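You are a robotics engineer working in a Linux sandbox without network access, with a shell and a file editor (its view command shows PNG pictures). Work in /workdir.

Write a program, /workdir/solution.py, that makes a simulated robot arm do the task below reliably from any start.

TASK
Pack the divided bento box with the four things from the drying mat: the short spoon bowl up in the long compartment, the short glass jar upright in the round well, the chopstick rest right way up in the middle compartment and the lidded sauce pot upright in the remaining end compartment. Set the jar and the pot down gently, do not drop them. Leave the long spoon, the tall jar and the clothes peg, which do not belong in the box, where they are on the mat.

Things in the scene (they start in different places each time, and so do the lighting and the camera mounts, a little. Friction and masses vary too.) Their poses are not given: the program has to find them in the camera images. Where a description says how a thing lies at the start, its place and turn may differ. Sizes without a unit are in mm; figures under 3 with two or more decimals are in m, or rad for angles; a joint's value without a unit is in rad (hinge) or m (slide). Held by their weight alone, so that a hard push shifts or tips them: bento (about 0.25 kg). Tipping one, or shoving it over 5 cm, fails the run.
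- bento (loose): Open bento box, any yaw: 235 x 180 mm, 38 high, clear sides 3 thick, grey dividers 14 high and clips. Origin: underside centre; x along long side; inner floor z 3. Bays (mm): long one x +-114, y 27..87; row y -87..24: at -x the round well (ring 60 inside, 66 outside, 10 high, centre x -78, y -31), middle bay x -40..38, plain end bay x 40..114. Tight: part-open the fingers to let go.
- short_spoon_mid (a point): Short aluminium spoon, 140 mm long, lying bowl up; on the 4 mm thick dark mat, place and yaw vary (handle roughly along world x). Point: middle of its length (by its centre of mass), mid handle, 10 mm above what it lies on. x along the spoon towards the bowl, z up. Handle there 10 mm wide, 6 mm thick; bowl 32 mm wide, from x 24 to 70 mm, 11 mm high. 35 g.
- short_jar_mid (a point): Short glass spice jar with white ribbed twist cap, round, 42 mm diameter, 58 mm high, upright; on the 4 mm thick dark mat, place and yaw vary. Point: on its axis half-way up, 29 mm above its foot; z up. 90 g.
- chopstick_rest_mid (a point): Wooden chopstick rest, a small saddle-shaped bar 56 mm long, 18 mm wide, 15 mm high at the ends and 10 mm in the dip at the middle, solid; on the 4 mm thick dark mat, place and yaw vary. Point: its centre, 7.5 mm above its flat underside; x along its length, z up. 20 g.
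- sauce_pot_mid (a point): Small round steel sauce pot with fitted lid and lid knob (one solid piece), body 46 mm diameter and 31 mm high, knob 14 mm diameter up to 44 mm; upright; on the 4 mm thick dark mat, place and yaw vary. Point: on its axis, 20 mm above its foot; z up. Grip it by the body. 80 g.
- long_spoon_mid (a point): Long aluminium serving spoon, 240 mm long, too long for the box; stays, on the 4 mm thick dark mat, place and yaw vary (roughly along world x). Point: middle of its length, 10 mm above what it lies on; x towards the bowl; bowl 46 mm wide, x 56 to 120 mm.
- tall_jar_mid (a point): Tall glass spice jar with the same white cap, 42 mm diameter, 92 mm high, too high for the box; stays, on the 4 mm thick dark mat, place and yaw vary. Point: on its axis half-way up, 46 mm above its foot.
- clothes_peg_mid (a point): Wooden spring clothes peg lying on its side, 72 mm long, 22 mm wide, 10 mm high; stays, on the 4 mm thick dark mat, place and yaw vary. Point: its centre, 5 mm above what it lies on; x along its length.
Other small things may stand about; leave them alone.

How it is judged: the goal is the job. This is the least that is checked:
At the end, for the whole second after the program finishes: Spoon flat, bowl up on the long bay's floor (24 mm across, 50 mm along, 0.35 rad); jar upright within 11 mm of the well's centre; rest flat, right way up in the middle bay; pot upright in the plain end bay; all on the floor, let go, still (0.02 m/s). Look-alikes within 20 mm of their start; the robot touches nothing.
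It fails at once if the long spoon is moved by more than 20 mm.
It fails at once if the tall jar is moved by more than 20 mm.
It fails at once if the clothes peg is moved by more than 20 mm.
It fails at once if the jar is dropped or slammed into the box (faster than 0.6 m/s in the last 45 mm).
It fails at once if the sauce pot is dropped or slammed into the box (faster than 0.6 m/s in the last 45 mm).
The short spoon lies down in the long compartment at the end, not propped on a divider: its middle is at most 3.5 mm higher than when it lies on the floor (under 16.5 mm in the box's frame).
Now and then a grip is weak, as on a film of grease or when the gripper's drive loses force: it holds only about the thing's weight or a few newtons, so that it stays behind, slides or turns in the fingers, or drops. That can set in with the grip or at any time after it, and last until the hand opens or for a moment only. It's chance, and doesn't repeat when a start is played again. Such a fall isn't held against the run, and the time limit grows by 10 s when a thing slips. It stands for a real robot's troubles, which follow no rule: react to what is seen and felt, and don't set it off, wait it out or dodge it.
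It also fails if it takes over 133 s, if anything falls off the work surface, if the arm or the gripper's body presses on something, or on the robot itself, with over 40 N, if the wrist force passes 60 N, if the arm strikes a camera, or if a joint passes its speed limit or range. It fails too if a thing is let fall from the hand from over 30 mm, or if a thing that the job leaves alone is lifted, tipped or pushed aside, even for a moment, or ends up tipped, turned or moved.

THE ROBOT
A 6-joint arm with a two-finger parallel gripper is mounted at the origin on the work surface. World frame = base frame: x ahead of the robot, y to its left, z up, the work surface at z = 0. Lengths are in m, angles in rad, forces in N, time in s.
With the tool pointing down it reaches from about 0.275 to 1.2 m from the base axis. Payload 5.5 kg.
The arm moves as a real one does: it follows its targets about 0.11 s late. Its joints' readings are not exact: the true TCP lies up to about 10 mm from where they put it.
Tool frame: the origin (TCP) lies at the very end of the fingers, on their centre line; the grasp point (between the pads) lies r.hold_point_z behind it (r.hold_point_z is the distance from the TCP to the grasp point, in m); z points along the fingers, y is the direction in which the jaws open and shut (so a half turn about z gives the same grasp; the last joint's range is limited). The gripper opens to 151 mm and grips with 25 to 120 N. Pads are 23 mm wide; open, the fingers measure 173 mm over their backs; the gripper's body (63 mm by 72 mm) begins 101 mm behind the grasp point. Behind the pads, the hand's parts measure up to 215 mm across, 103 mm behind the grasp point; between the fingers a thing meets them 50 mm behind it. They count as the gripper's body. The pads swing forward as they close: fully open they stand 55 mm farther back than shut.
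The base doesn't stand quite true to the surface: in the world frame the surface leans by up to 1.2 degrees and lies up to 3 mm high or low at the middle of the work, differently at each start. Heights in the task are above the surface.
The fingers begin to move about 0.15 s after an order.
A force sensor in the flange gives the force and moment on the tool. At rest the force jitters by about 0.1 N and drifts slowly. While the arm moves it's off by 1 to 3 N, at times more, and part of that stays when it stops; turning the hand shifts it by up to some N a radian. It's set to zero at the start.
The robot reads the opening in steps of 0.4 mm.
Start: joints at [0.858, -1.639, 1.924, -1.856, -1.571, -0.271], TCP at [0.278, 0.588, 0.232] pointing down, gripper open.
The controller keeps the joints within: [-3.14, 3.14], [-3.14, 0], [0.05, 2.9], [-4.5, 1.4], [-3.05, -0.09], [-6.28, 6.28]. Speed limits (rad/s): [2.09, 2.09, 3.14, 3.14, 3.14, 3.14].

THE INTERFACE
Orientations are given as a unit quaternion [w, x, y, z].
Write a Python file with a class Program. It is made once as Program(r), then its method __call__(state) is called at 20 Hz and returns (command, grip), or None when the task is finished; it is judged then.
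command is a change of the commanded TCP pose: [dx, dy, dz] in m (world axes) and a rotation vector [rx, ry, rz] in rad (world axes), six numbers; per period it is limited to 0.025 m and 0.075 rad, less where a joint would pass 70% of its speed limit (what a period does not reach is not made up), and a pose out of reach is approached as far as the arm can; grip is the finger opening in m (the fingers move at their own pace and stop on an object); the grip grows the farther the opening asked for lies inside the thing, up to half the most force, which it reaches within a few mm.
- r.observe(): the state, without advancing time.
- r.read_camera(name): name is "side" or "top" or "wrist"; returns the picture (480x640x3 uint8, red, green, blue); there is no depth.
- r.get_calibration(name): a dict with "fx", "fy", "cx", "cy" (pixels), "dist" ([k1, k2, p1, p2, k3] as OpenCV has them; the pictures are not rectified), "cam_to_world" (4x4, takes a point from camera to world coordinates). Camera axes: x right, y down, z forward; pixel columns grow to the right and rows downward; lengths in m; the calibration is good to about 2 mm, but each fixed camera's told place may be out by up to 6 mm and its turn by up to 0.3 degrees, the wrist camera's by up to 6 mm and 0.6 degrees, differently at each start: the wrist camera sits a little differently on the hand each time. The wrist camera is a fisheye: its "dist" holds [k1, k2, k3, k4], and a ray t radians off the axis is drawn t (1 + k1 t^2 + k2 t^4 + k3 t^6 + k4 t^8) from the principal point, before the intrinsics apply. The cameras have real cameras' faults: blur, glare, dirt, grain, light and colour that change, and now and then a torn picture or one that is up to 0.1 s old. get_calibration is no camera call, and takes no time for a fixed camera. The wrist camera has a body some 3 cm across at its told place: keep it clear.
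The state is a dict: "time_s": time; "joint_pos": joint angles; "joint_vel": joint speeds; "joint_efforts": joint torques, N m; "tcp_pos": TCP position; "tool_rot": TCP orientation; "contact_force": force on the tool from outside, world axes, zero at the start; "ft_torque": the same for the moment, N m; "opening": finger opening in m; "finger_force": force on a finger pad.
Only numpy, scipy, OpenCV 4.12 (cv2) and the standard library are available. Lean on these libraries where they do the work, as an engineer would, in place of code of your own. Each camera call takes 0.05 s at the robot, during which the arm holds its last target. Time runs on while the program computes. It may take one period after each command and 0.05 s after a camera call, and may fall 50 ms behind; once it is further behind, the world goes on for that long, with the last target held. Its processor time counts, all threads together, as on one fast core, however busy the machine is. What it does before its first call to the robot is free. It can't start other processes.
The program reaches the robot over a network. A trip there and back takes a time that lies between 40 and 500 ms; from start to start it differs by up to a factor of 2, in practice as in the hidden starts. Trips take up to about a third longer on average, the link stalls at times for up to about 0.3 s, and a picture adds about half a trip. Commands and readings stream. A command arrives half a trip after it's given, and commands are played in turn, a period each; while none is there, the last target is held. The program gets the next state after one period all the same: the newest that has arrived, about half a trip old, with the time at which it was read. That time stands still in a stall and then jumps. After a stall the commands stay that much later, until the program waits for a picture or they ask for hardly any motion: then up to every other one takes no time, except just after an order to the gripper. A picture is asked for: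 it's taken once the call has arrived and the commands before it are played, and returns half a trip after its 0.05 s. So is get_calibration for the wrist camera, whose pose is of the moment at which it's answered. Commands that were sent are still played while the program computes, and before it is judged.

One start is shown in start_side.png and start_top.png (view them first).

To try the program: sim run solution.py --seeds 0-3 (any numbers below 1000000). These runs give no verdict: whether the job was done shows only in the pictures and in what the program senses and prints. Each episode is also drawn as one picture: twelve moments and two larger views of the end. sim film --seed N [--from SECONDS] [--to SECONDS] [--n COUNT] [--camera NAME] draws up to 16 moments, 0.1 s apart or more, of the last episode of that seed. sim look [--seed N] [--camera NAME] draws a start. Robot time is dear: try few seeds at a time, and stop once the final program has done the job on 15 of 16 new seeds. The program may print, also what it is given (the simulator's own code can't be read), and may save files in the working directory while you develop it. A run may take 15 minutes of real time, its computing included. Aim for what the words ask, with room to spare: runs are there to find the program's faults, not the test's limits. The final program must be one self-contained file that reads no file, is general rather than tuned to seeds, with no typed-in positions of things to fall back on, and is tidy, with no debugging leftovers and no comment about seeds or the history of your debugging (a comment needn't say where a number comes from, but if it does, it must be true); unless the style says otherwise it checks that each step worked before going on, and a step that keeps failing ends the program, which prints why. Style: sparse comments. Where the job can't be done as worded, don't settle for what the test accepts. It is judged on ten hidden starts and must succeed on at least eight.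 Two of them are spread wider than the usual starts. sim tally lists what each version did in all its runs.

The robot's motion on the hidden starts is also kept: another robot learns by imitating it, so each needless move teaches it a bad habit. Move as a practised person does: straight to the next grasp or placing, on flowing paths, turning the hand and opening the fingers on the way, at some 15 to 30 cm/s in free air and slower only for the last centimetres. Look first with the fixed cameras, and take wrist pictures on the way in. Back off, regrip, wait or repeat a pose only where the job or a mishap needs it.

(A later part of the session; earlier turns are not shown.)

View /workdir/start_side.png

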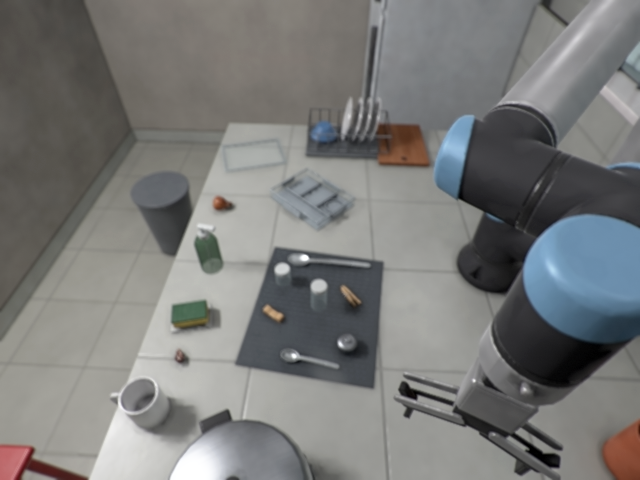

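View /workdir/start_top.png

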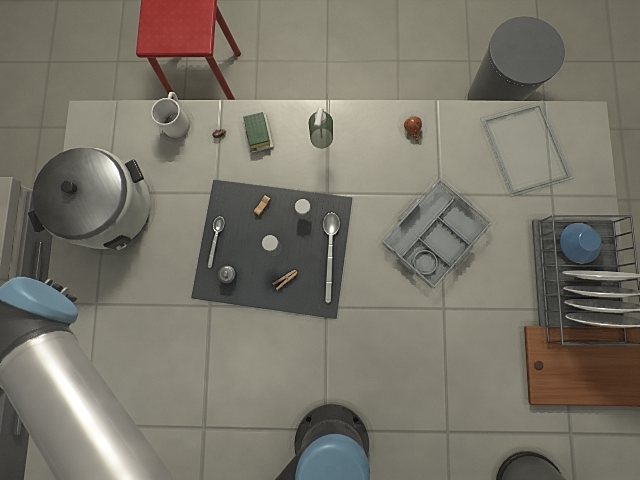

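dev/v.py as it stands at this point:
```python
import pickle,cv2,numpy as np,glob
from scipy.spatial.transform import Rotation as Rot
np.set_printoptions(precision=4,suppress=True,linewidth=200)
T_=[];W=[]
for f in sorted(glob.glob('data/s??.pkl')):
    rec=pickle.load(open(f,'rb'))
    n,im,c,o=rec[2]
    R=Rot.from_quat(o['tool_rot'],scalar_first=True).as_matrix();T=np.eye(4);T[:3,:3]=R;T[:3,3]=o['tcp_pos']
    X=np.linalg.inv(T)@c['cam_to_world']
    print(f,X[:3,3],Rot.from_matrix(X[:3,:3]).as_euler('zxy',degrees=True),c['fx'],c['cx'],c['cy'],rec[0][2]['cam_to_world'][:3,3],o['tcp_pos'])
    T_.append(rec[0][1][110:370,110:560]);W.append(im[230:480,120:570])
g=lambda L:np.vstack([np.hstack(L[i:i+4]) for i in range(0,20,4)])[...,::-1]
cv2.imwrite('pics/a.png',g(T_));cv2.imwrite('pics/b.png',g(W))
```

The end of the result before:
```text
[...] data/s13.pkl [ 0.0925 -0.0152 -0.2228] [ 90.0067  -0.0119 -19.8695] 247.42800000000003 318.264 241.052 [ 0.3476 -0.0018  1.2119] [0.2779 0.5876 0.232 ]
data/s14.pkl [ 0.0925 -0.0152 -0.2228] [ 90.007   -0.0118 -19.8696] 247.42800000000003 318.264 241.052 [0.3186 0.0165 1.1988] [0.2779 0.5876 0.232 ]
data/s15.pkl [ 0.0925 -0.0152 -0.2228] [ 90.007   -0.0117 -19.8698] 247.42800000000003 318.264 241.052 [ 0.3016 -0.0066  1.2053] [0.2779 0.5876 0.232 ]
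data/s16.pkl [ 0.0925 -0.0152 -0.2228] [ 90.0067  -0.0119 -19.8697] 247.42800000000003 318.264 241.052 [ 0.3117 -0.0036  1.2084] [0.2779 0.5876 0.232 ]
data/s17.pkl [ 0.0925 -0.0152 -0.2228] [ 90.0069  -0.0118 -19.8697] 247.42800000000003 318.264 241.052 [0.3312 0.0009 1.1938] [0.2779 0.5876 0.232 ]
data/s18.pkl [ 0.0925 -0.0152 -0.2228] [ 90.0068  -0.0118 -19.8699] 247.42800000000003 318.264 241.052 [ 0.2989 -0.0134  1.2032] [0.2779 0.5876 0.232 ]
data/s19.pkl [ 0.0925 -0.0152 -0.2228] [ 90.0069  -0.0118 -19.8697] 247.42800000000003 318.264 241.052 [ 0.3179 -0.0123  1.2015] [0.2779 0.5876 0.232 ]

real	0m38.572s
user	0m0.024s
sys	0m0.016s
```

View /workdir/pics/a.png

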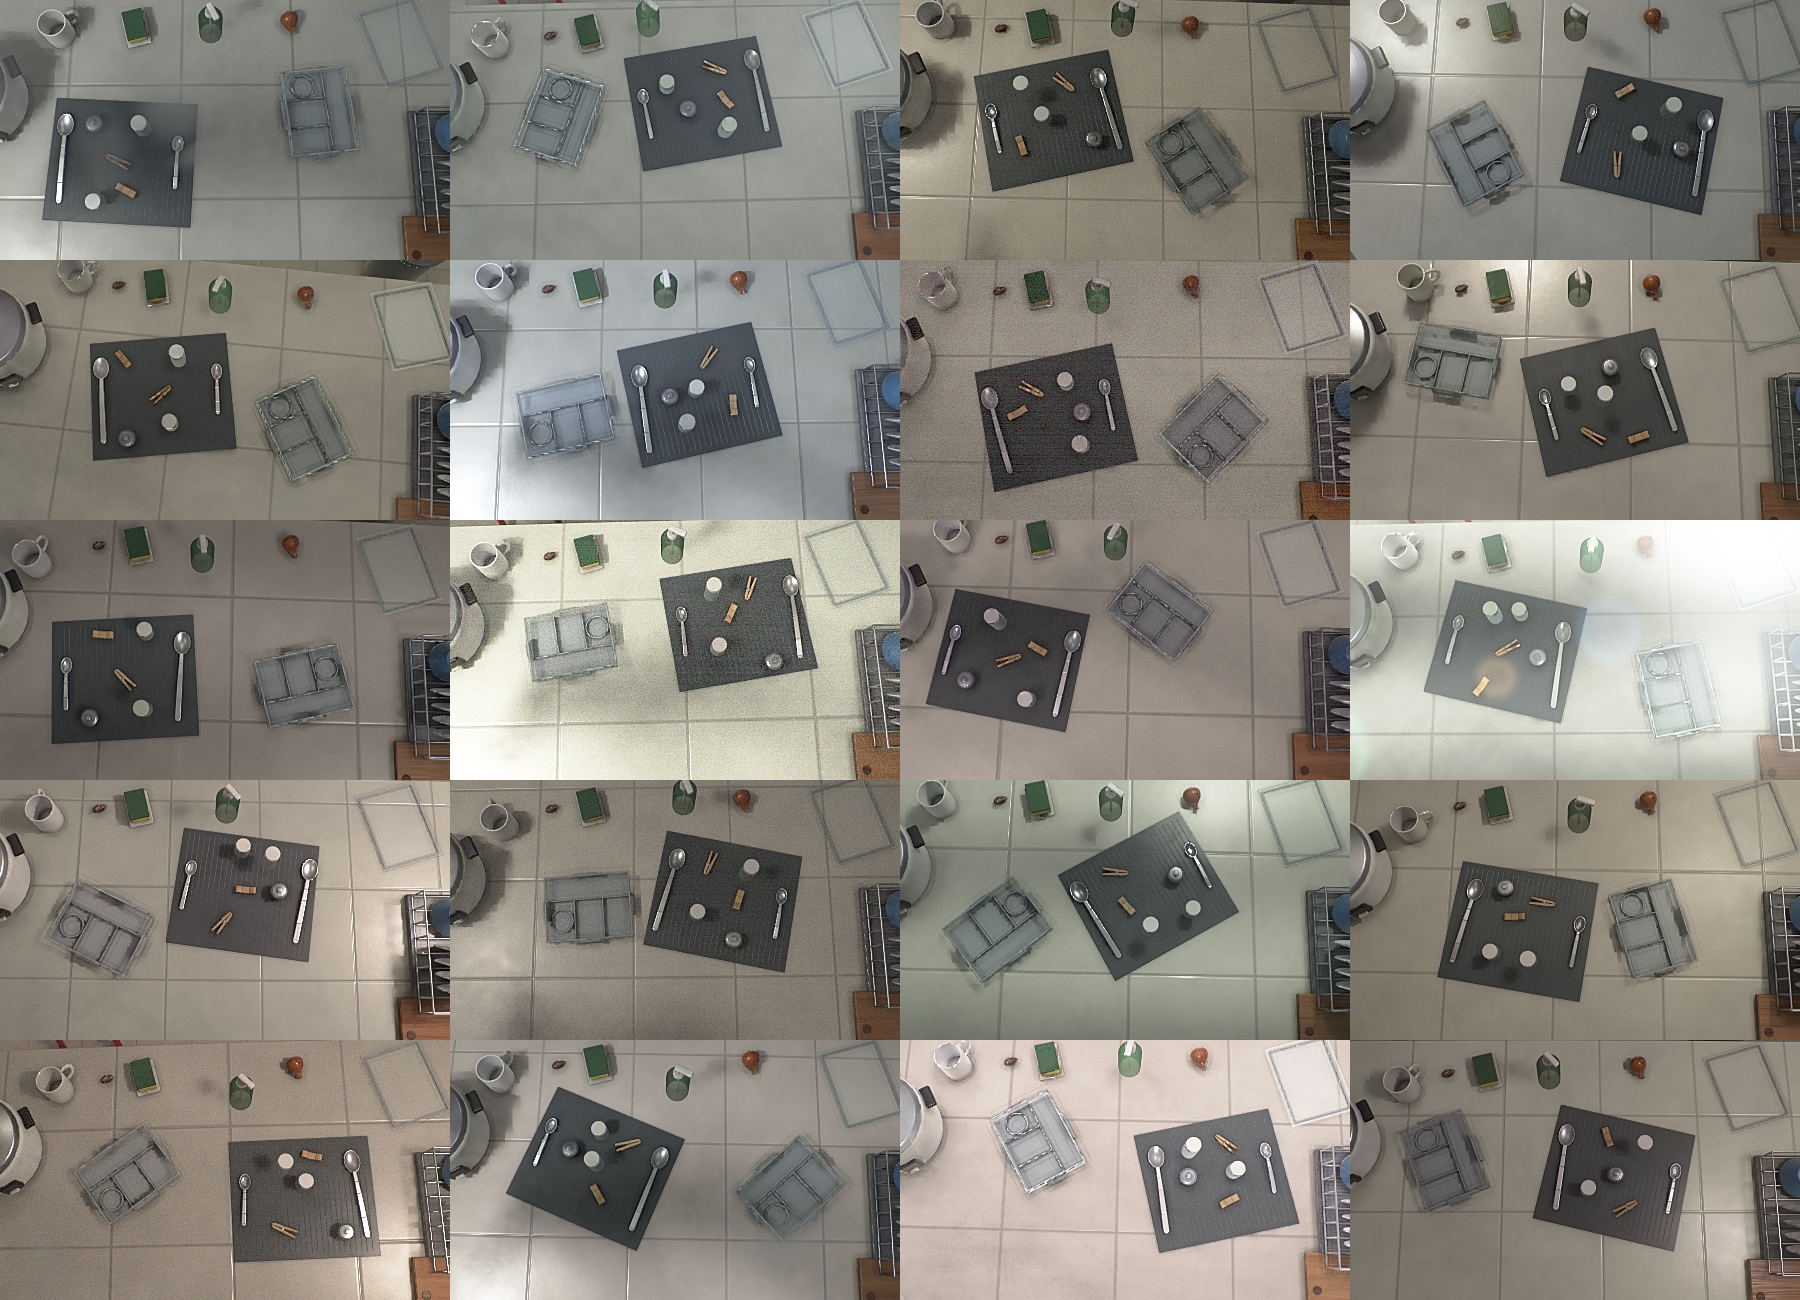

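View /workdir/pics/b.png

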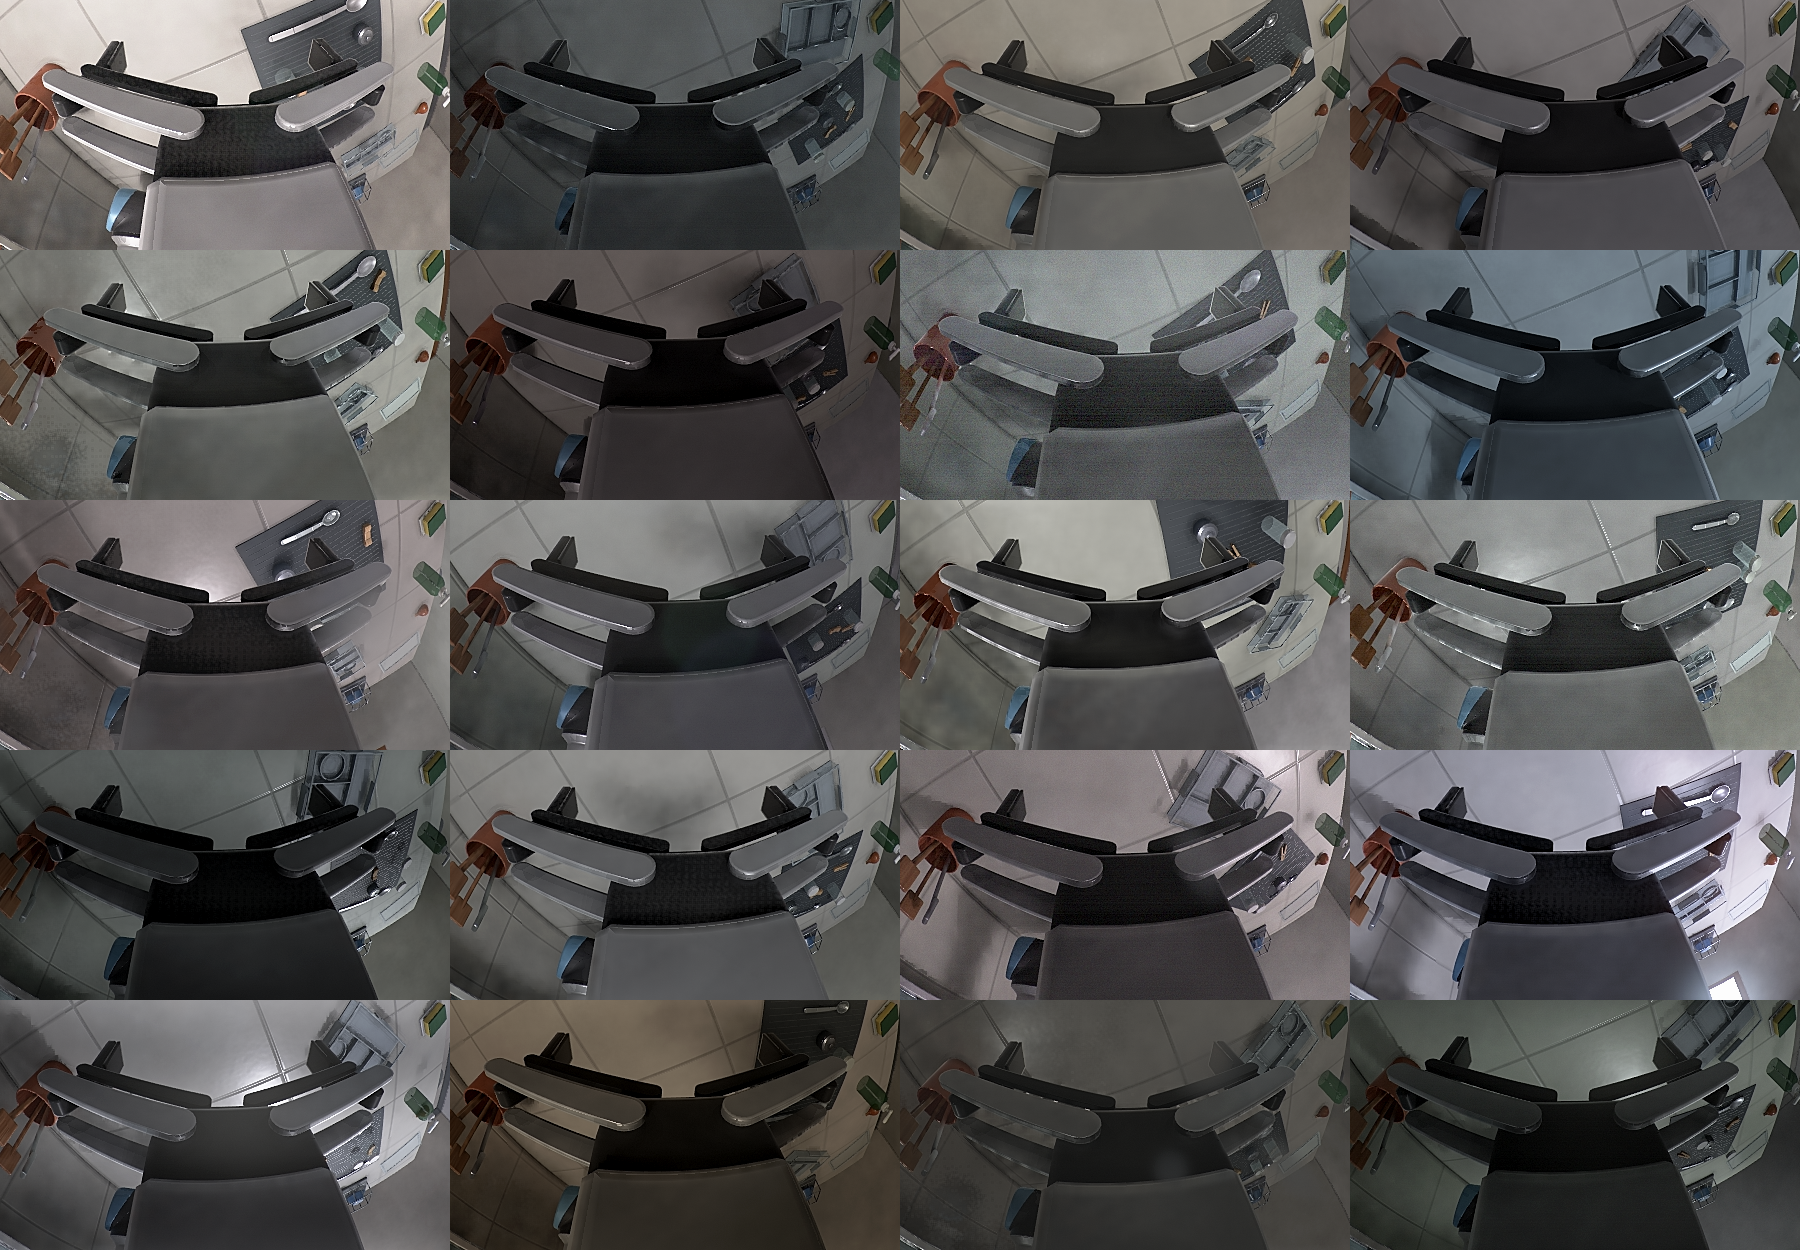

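```bash
cd /workdir; cat > dev/v.py <<'E'
import pickle,cv2,numpy as np,glob
from scipy.spatial.transform import Rotation as Rot
rec,log=pickle.load(open('data/probe.pkl','rb'))
w=[r for r in rec if r[0]=='wrist']
n,im,c,o=w[0]
R=Rot.from_quat(o['tool_rot'],scalar_first=True).as_matrix();T=np.eye(4);T[:3,:3]=R;T[:3,3]=o['tcp_pos']
X=np.linalg.inv(T)@c['cam_to_world']
K=np.array([[c['fx'],0,c['cx']],[0,c['fy'],c['cy']],[0,0,1]])
def gam(im): return (255*(im/255.)**0.6).astype(np.uint8)
a=gam(cv2.resize(w[1][1][255:430,150:530],None,fx=4.5,fy=4.5,interpolation=cv2.INTER_CUBIC))
b=gam(cv2.resize(w[2][1][230:410,240:450],None,fx=4.5,fy=4.5,interpolation=cv2.INTER_CUBIC))
d=gam(cv2.resize(w[3][1][230:410,270:440],None,fx=4.5,fy=4.5,interpolation=cv2.INTER_CUBIC))
cv2.imwrite('pics/a.png',np.vstack([a,np.hstack([b,d])])[...,::-1])
E
python3 dev/v.py
```

View /workdir/pics/a.png

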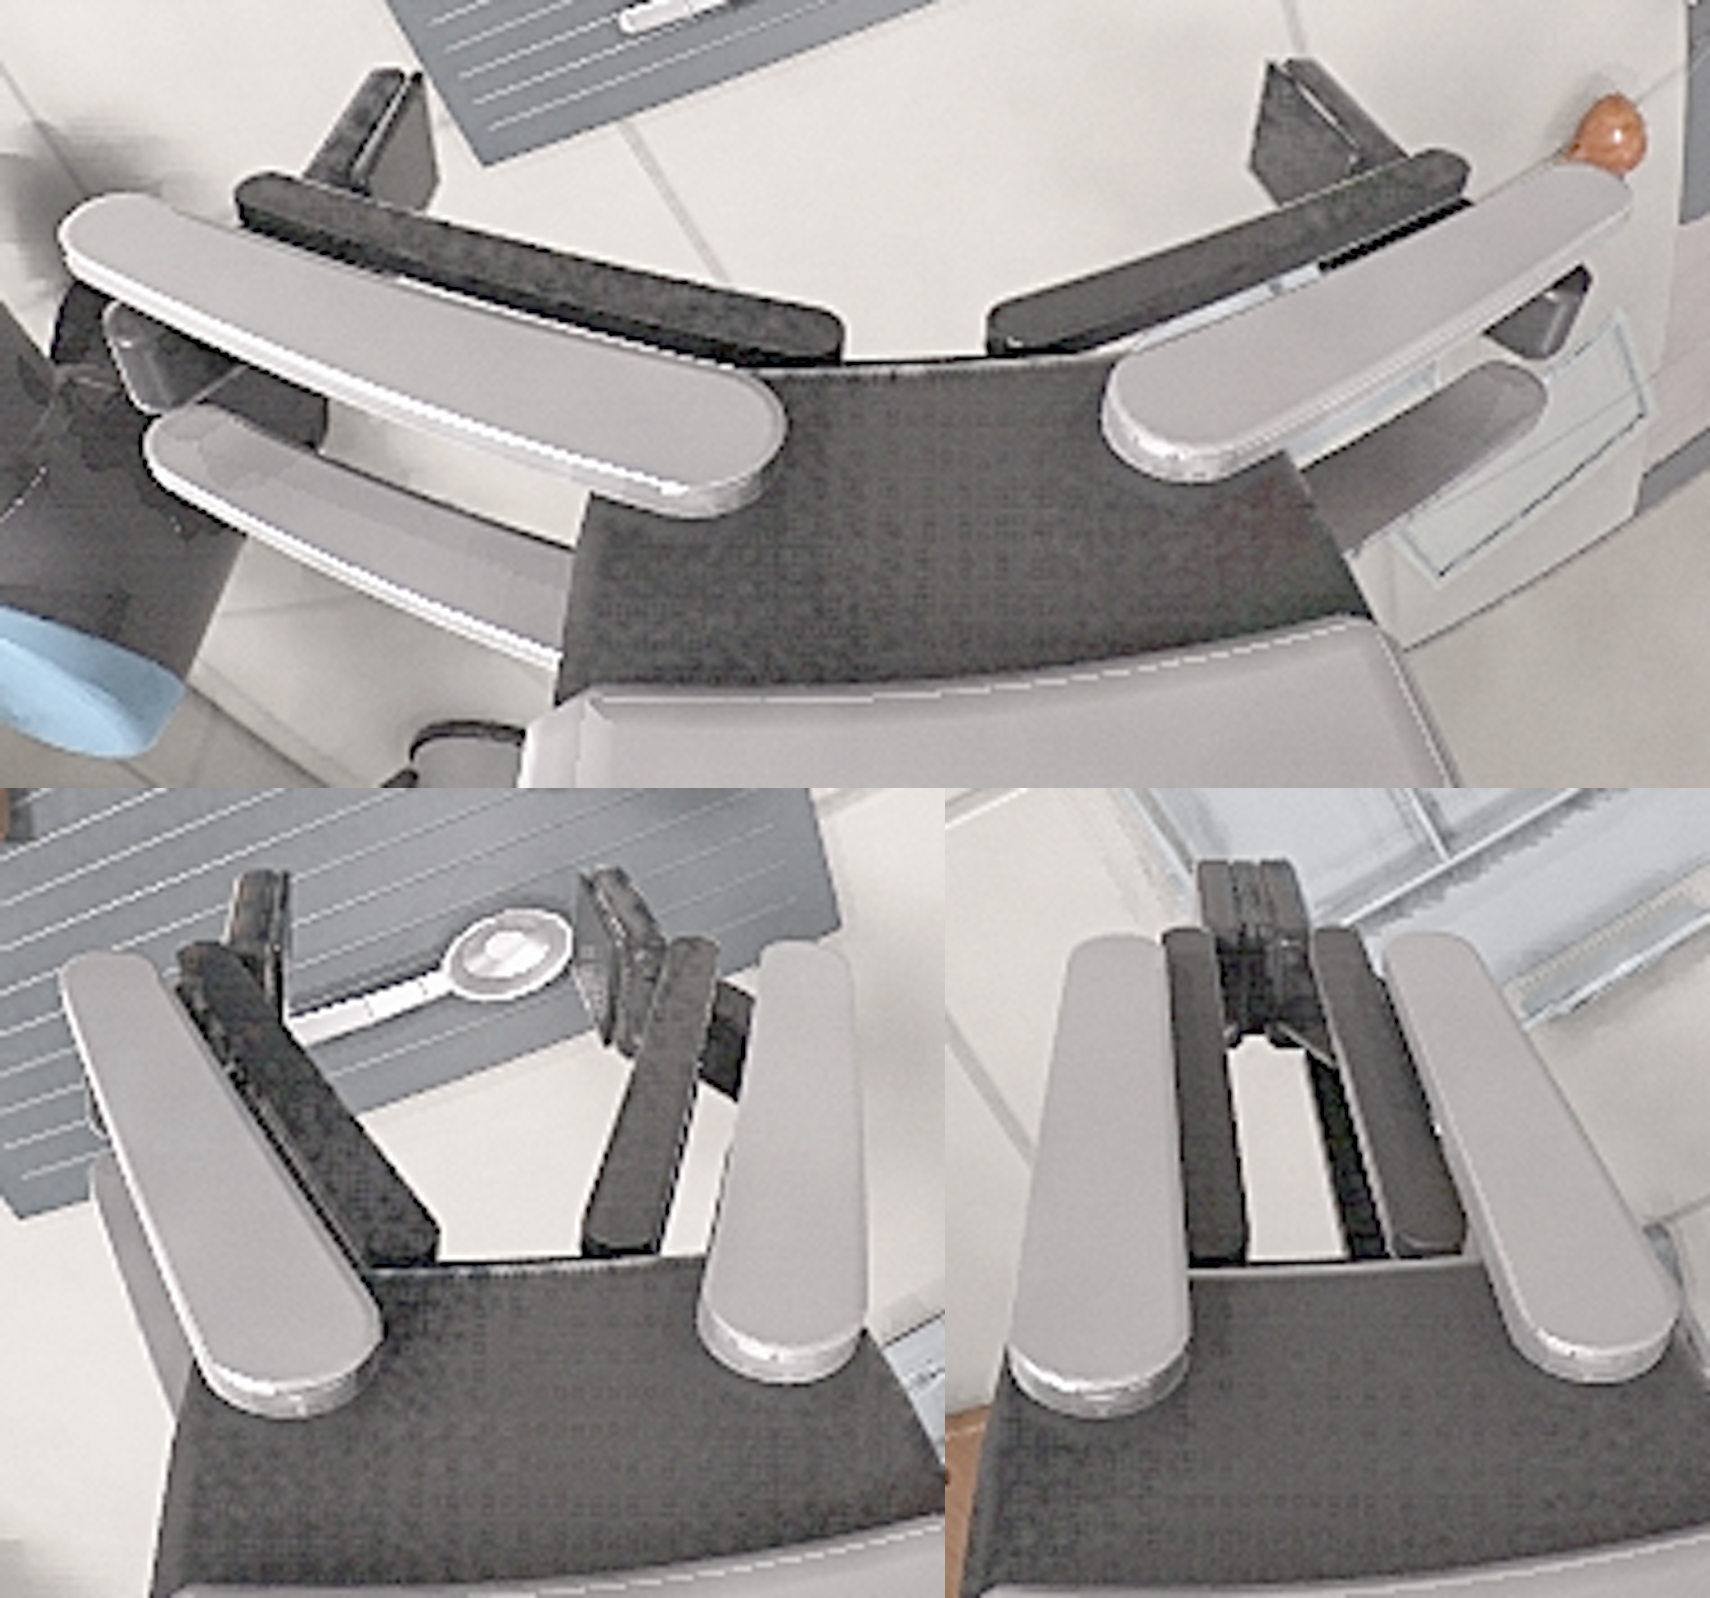

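```bash
cd /workdir; cat > dev/lib0.py <<'E'
import pickle,cv2,numpy as np,glob
from scipy.spatial.transform import Rotation as Rot
np.set_printoptions(precision=4,suppress=True,linewidth=200)
def ortho(im,c,x0,y0,z,res,size,T=None):
    K=np.array([[c['fx'],0,c['cx']],[0,c['fy'],c['cy']],[0,0,1]]);D=np.array(c['dist'])
    W=np.linalg.inv(c['cam_to_world'] if T is None else T)
    H=W[:3]@np.array([[res,0,x0],[0,-res,y0],[0,0,z],[0,0,1]])
    f=cv2.fisheye.initUndistortRectifyMap if len(D)==4 else cv2.initUndistortRectifyMap
    m=f(K,D,np.linalg.inv(H),np.eye(3),size,cv2.CV_32FC1)
    return cv2.remap(im,*m,cv2.INTER_CUBIC)
E
cat > dev/v.py <<'E'
from lib0 import *
rec,log=pickle.load(open('data/probe.pkl','rb'))
w=[r for r in rec if r[0]=='wrist']
a=ortho(w[2][1],w[2][2],0.28,0.50,0.01,0.0004,(1000,1200))
b=ortho(w[3][1],w[3][2],0.45,-0.08,0.01,0.0004,(800,1200))
cv2.imwrite('pics/a.png',np.hstack([a,b])[...,::-1])
for f in sorted(glob.glob('data/s??.pkl')):
    n,im,c,o=pickle.load(open(f,'rb'))[0]
    g=cv2.cvtColor(ortho(im,c,0.2,0.55,0.004,0.002,(320,550)),cv2.COLOR_RGB2GRAY)
    g=cv2.GaussianBlur(g,(0,0),1)
    t,m=cv2.threshold(g,0,255,cv2.THRESH_OTSU+cv2.THRESH_BINARY_INV)
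    m=cv2.morphologyEx(m,cv2.MORPH_OPEN,np.ones((5,5)))
    k=max(cv2.findContours(m,0,1)[0],key=cv2.contourArea)
    r=cv2.minAreaRect(k);print(f,np.array(r[0])*[.002,-.002]+[.2,.55],np.sort(r[1])*2,r[2])
E
python3 dev/v.py
```

View /workdir/pics/a.png

```text
data/s00.pkl [0.4867 0.0181] [404.1292 921.0421] 83.25442504882812
data/s01.pkl [ 0.6188 -0.0992] [339.2735 401.3785] 80.89540100097656
data/s02.pkl [0.5767 0.1719] [344.0646 404.7276] 77.06194305419922
data/s03.pkl [ 0.5013 -0.2012] [346.3207 402.5515] 12.283954620361328
data/s04.pkl [0.5154 0.1667] [341.5707 402.1214] 79.731689453125
data/s05.pkl [ 0.509  -0.0791] [361.9653 444.6074] 77.96279907226562
data/s06.pkl [0.4713 0.1605] [344.703  404.7402] 77.17865753173828
data/s07.pkl [ 0.515  -0.0868] [346.1729 401.534 ] 74.94877624511719
data/s08.pkl [0.453  0.2348] [344.1277 404.975 ] 84.99417114257812
data/s09.pkl [ 0.6238 -0.2102] [343.9947 411.471 ] 81.67434692382812
data/s10.pkl [0.4866 0.292 ] [343.7094 404.8251] 9.688787460327148
data/s11.pkl [0.5773 0.2812] [370.8222 611.6961] 14.125489234924316
data/s12.pkl [ 0.5874 -0.0856] [343.7581 401.4579] 7.747771739959717
data/s13.pkl [ 0.5684 -0.1601] [341.8128 402.2197] 11.965129852294922
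data/s14.pkl [ 0.5713 -0.0928] [348.7361 403.9377] 59.60126876831055
data/s15.pkl [0.4699 0.1494] [344.5426 405.1115] 8.49855899810791
data/s16.pkl [ 0.4638 -0.2312] [342.7857 403.5894] 88.83085632324219
data/s17.pkl [0.5309 0.2172] [348.4257 409.0042] 22.503528594970703
data/s18.pkl [ 0.4981 -0.264 ] [343.4009 399.5859] 77.47119140625
data/s19.pkl [ 0.5381 -0.1478] [343.6202 400.4637] 13.276396751403809
```

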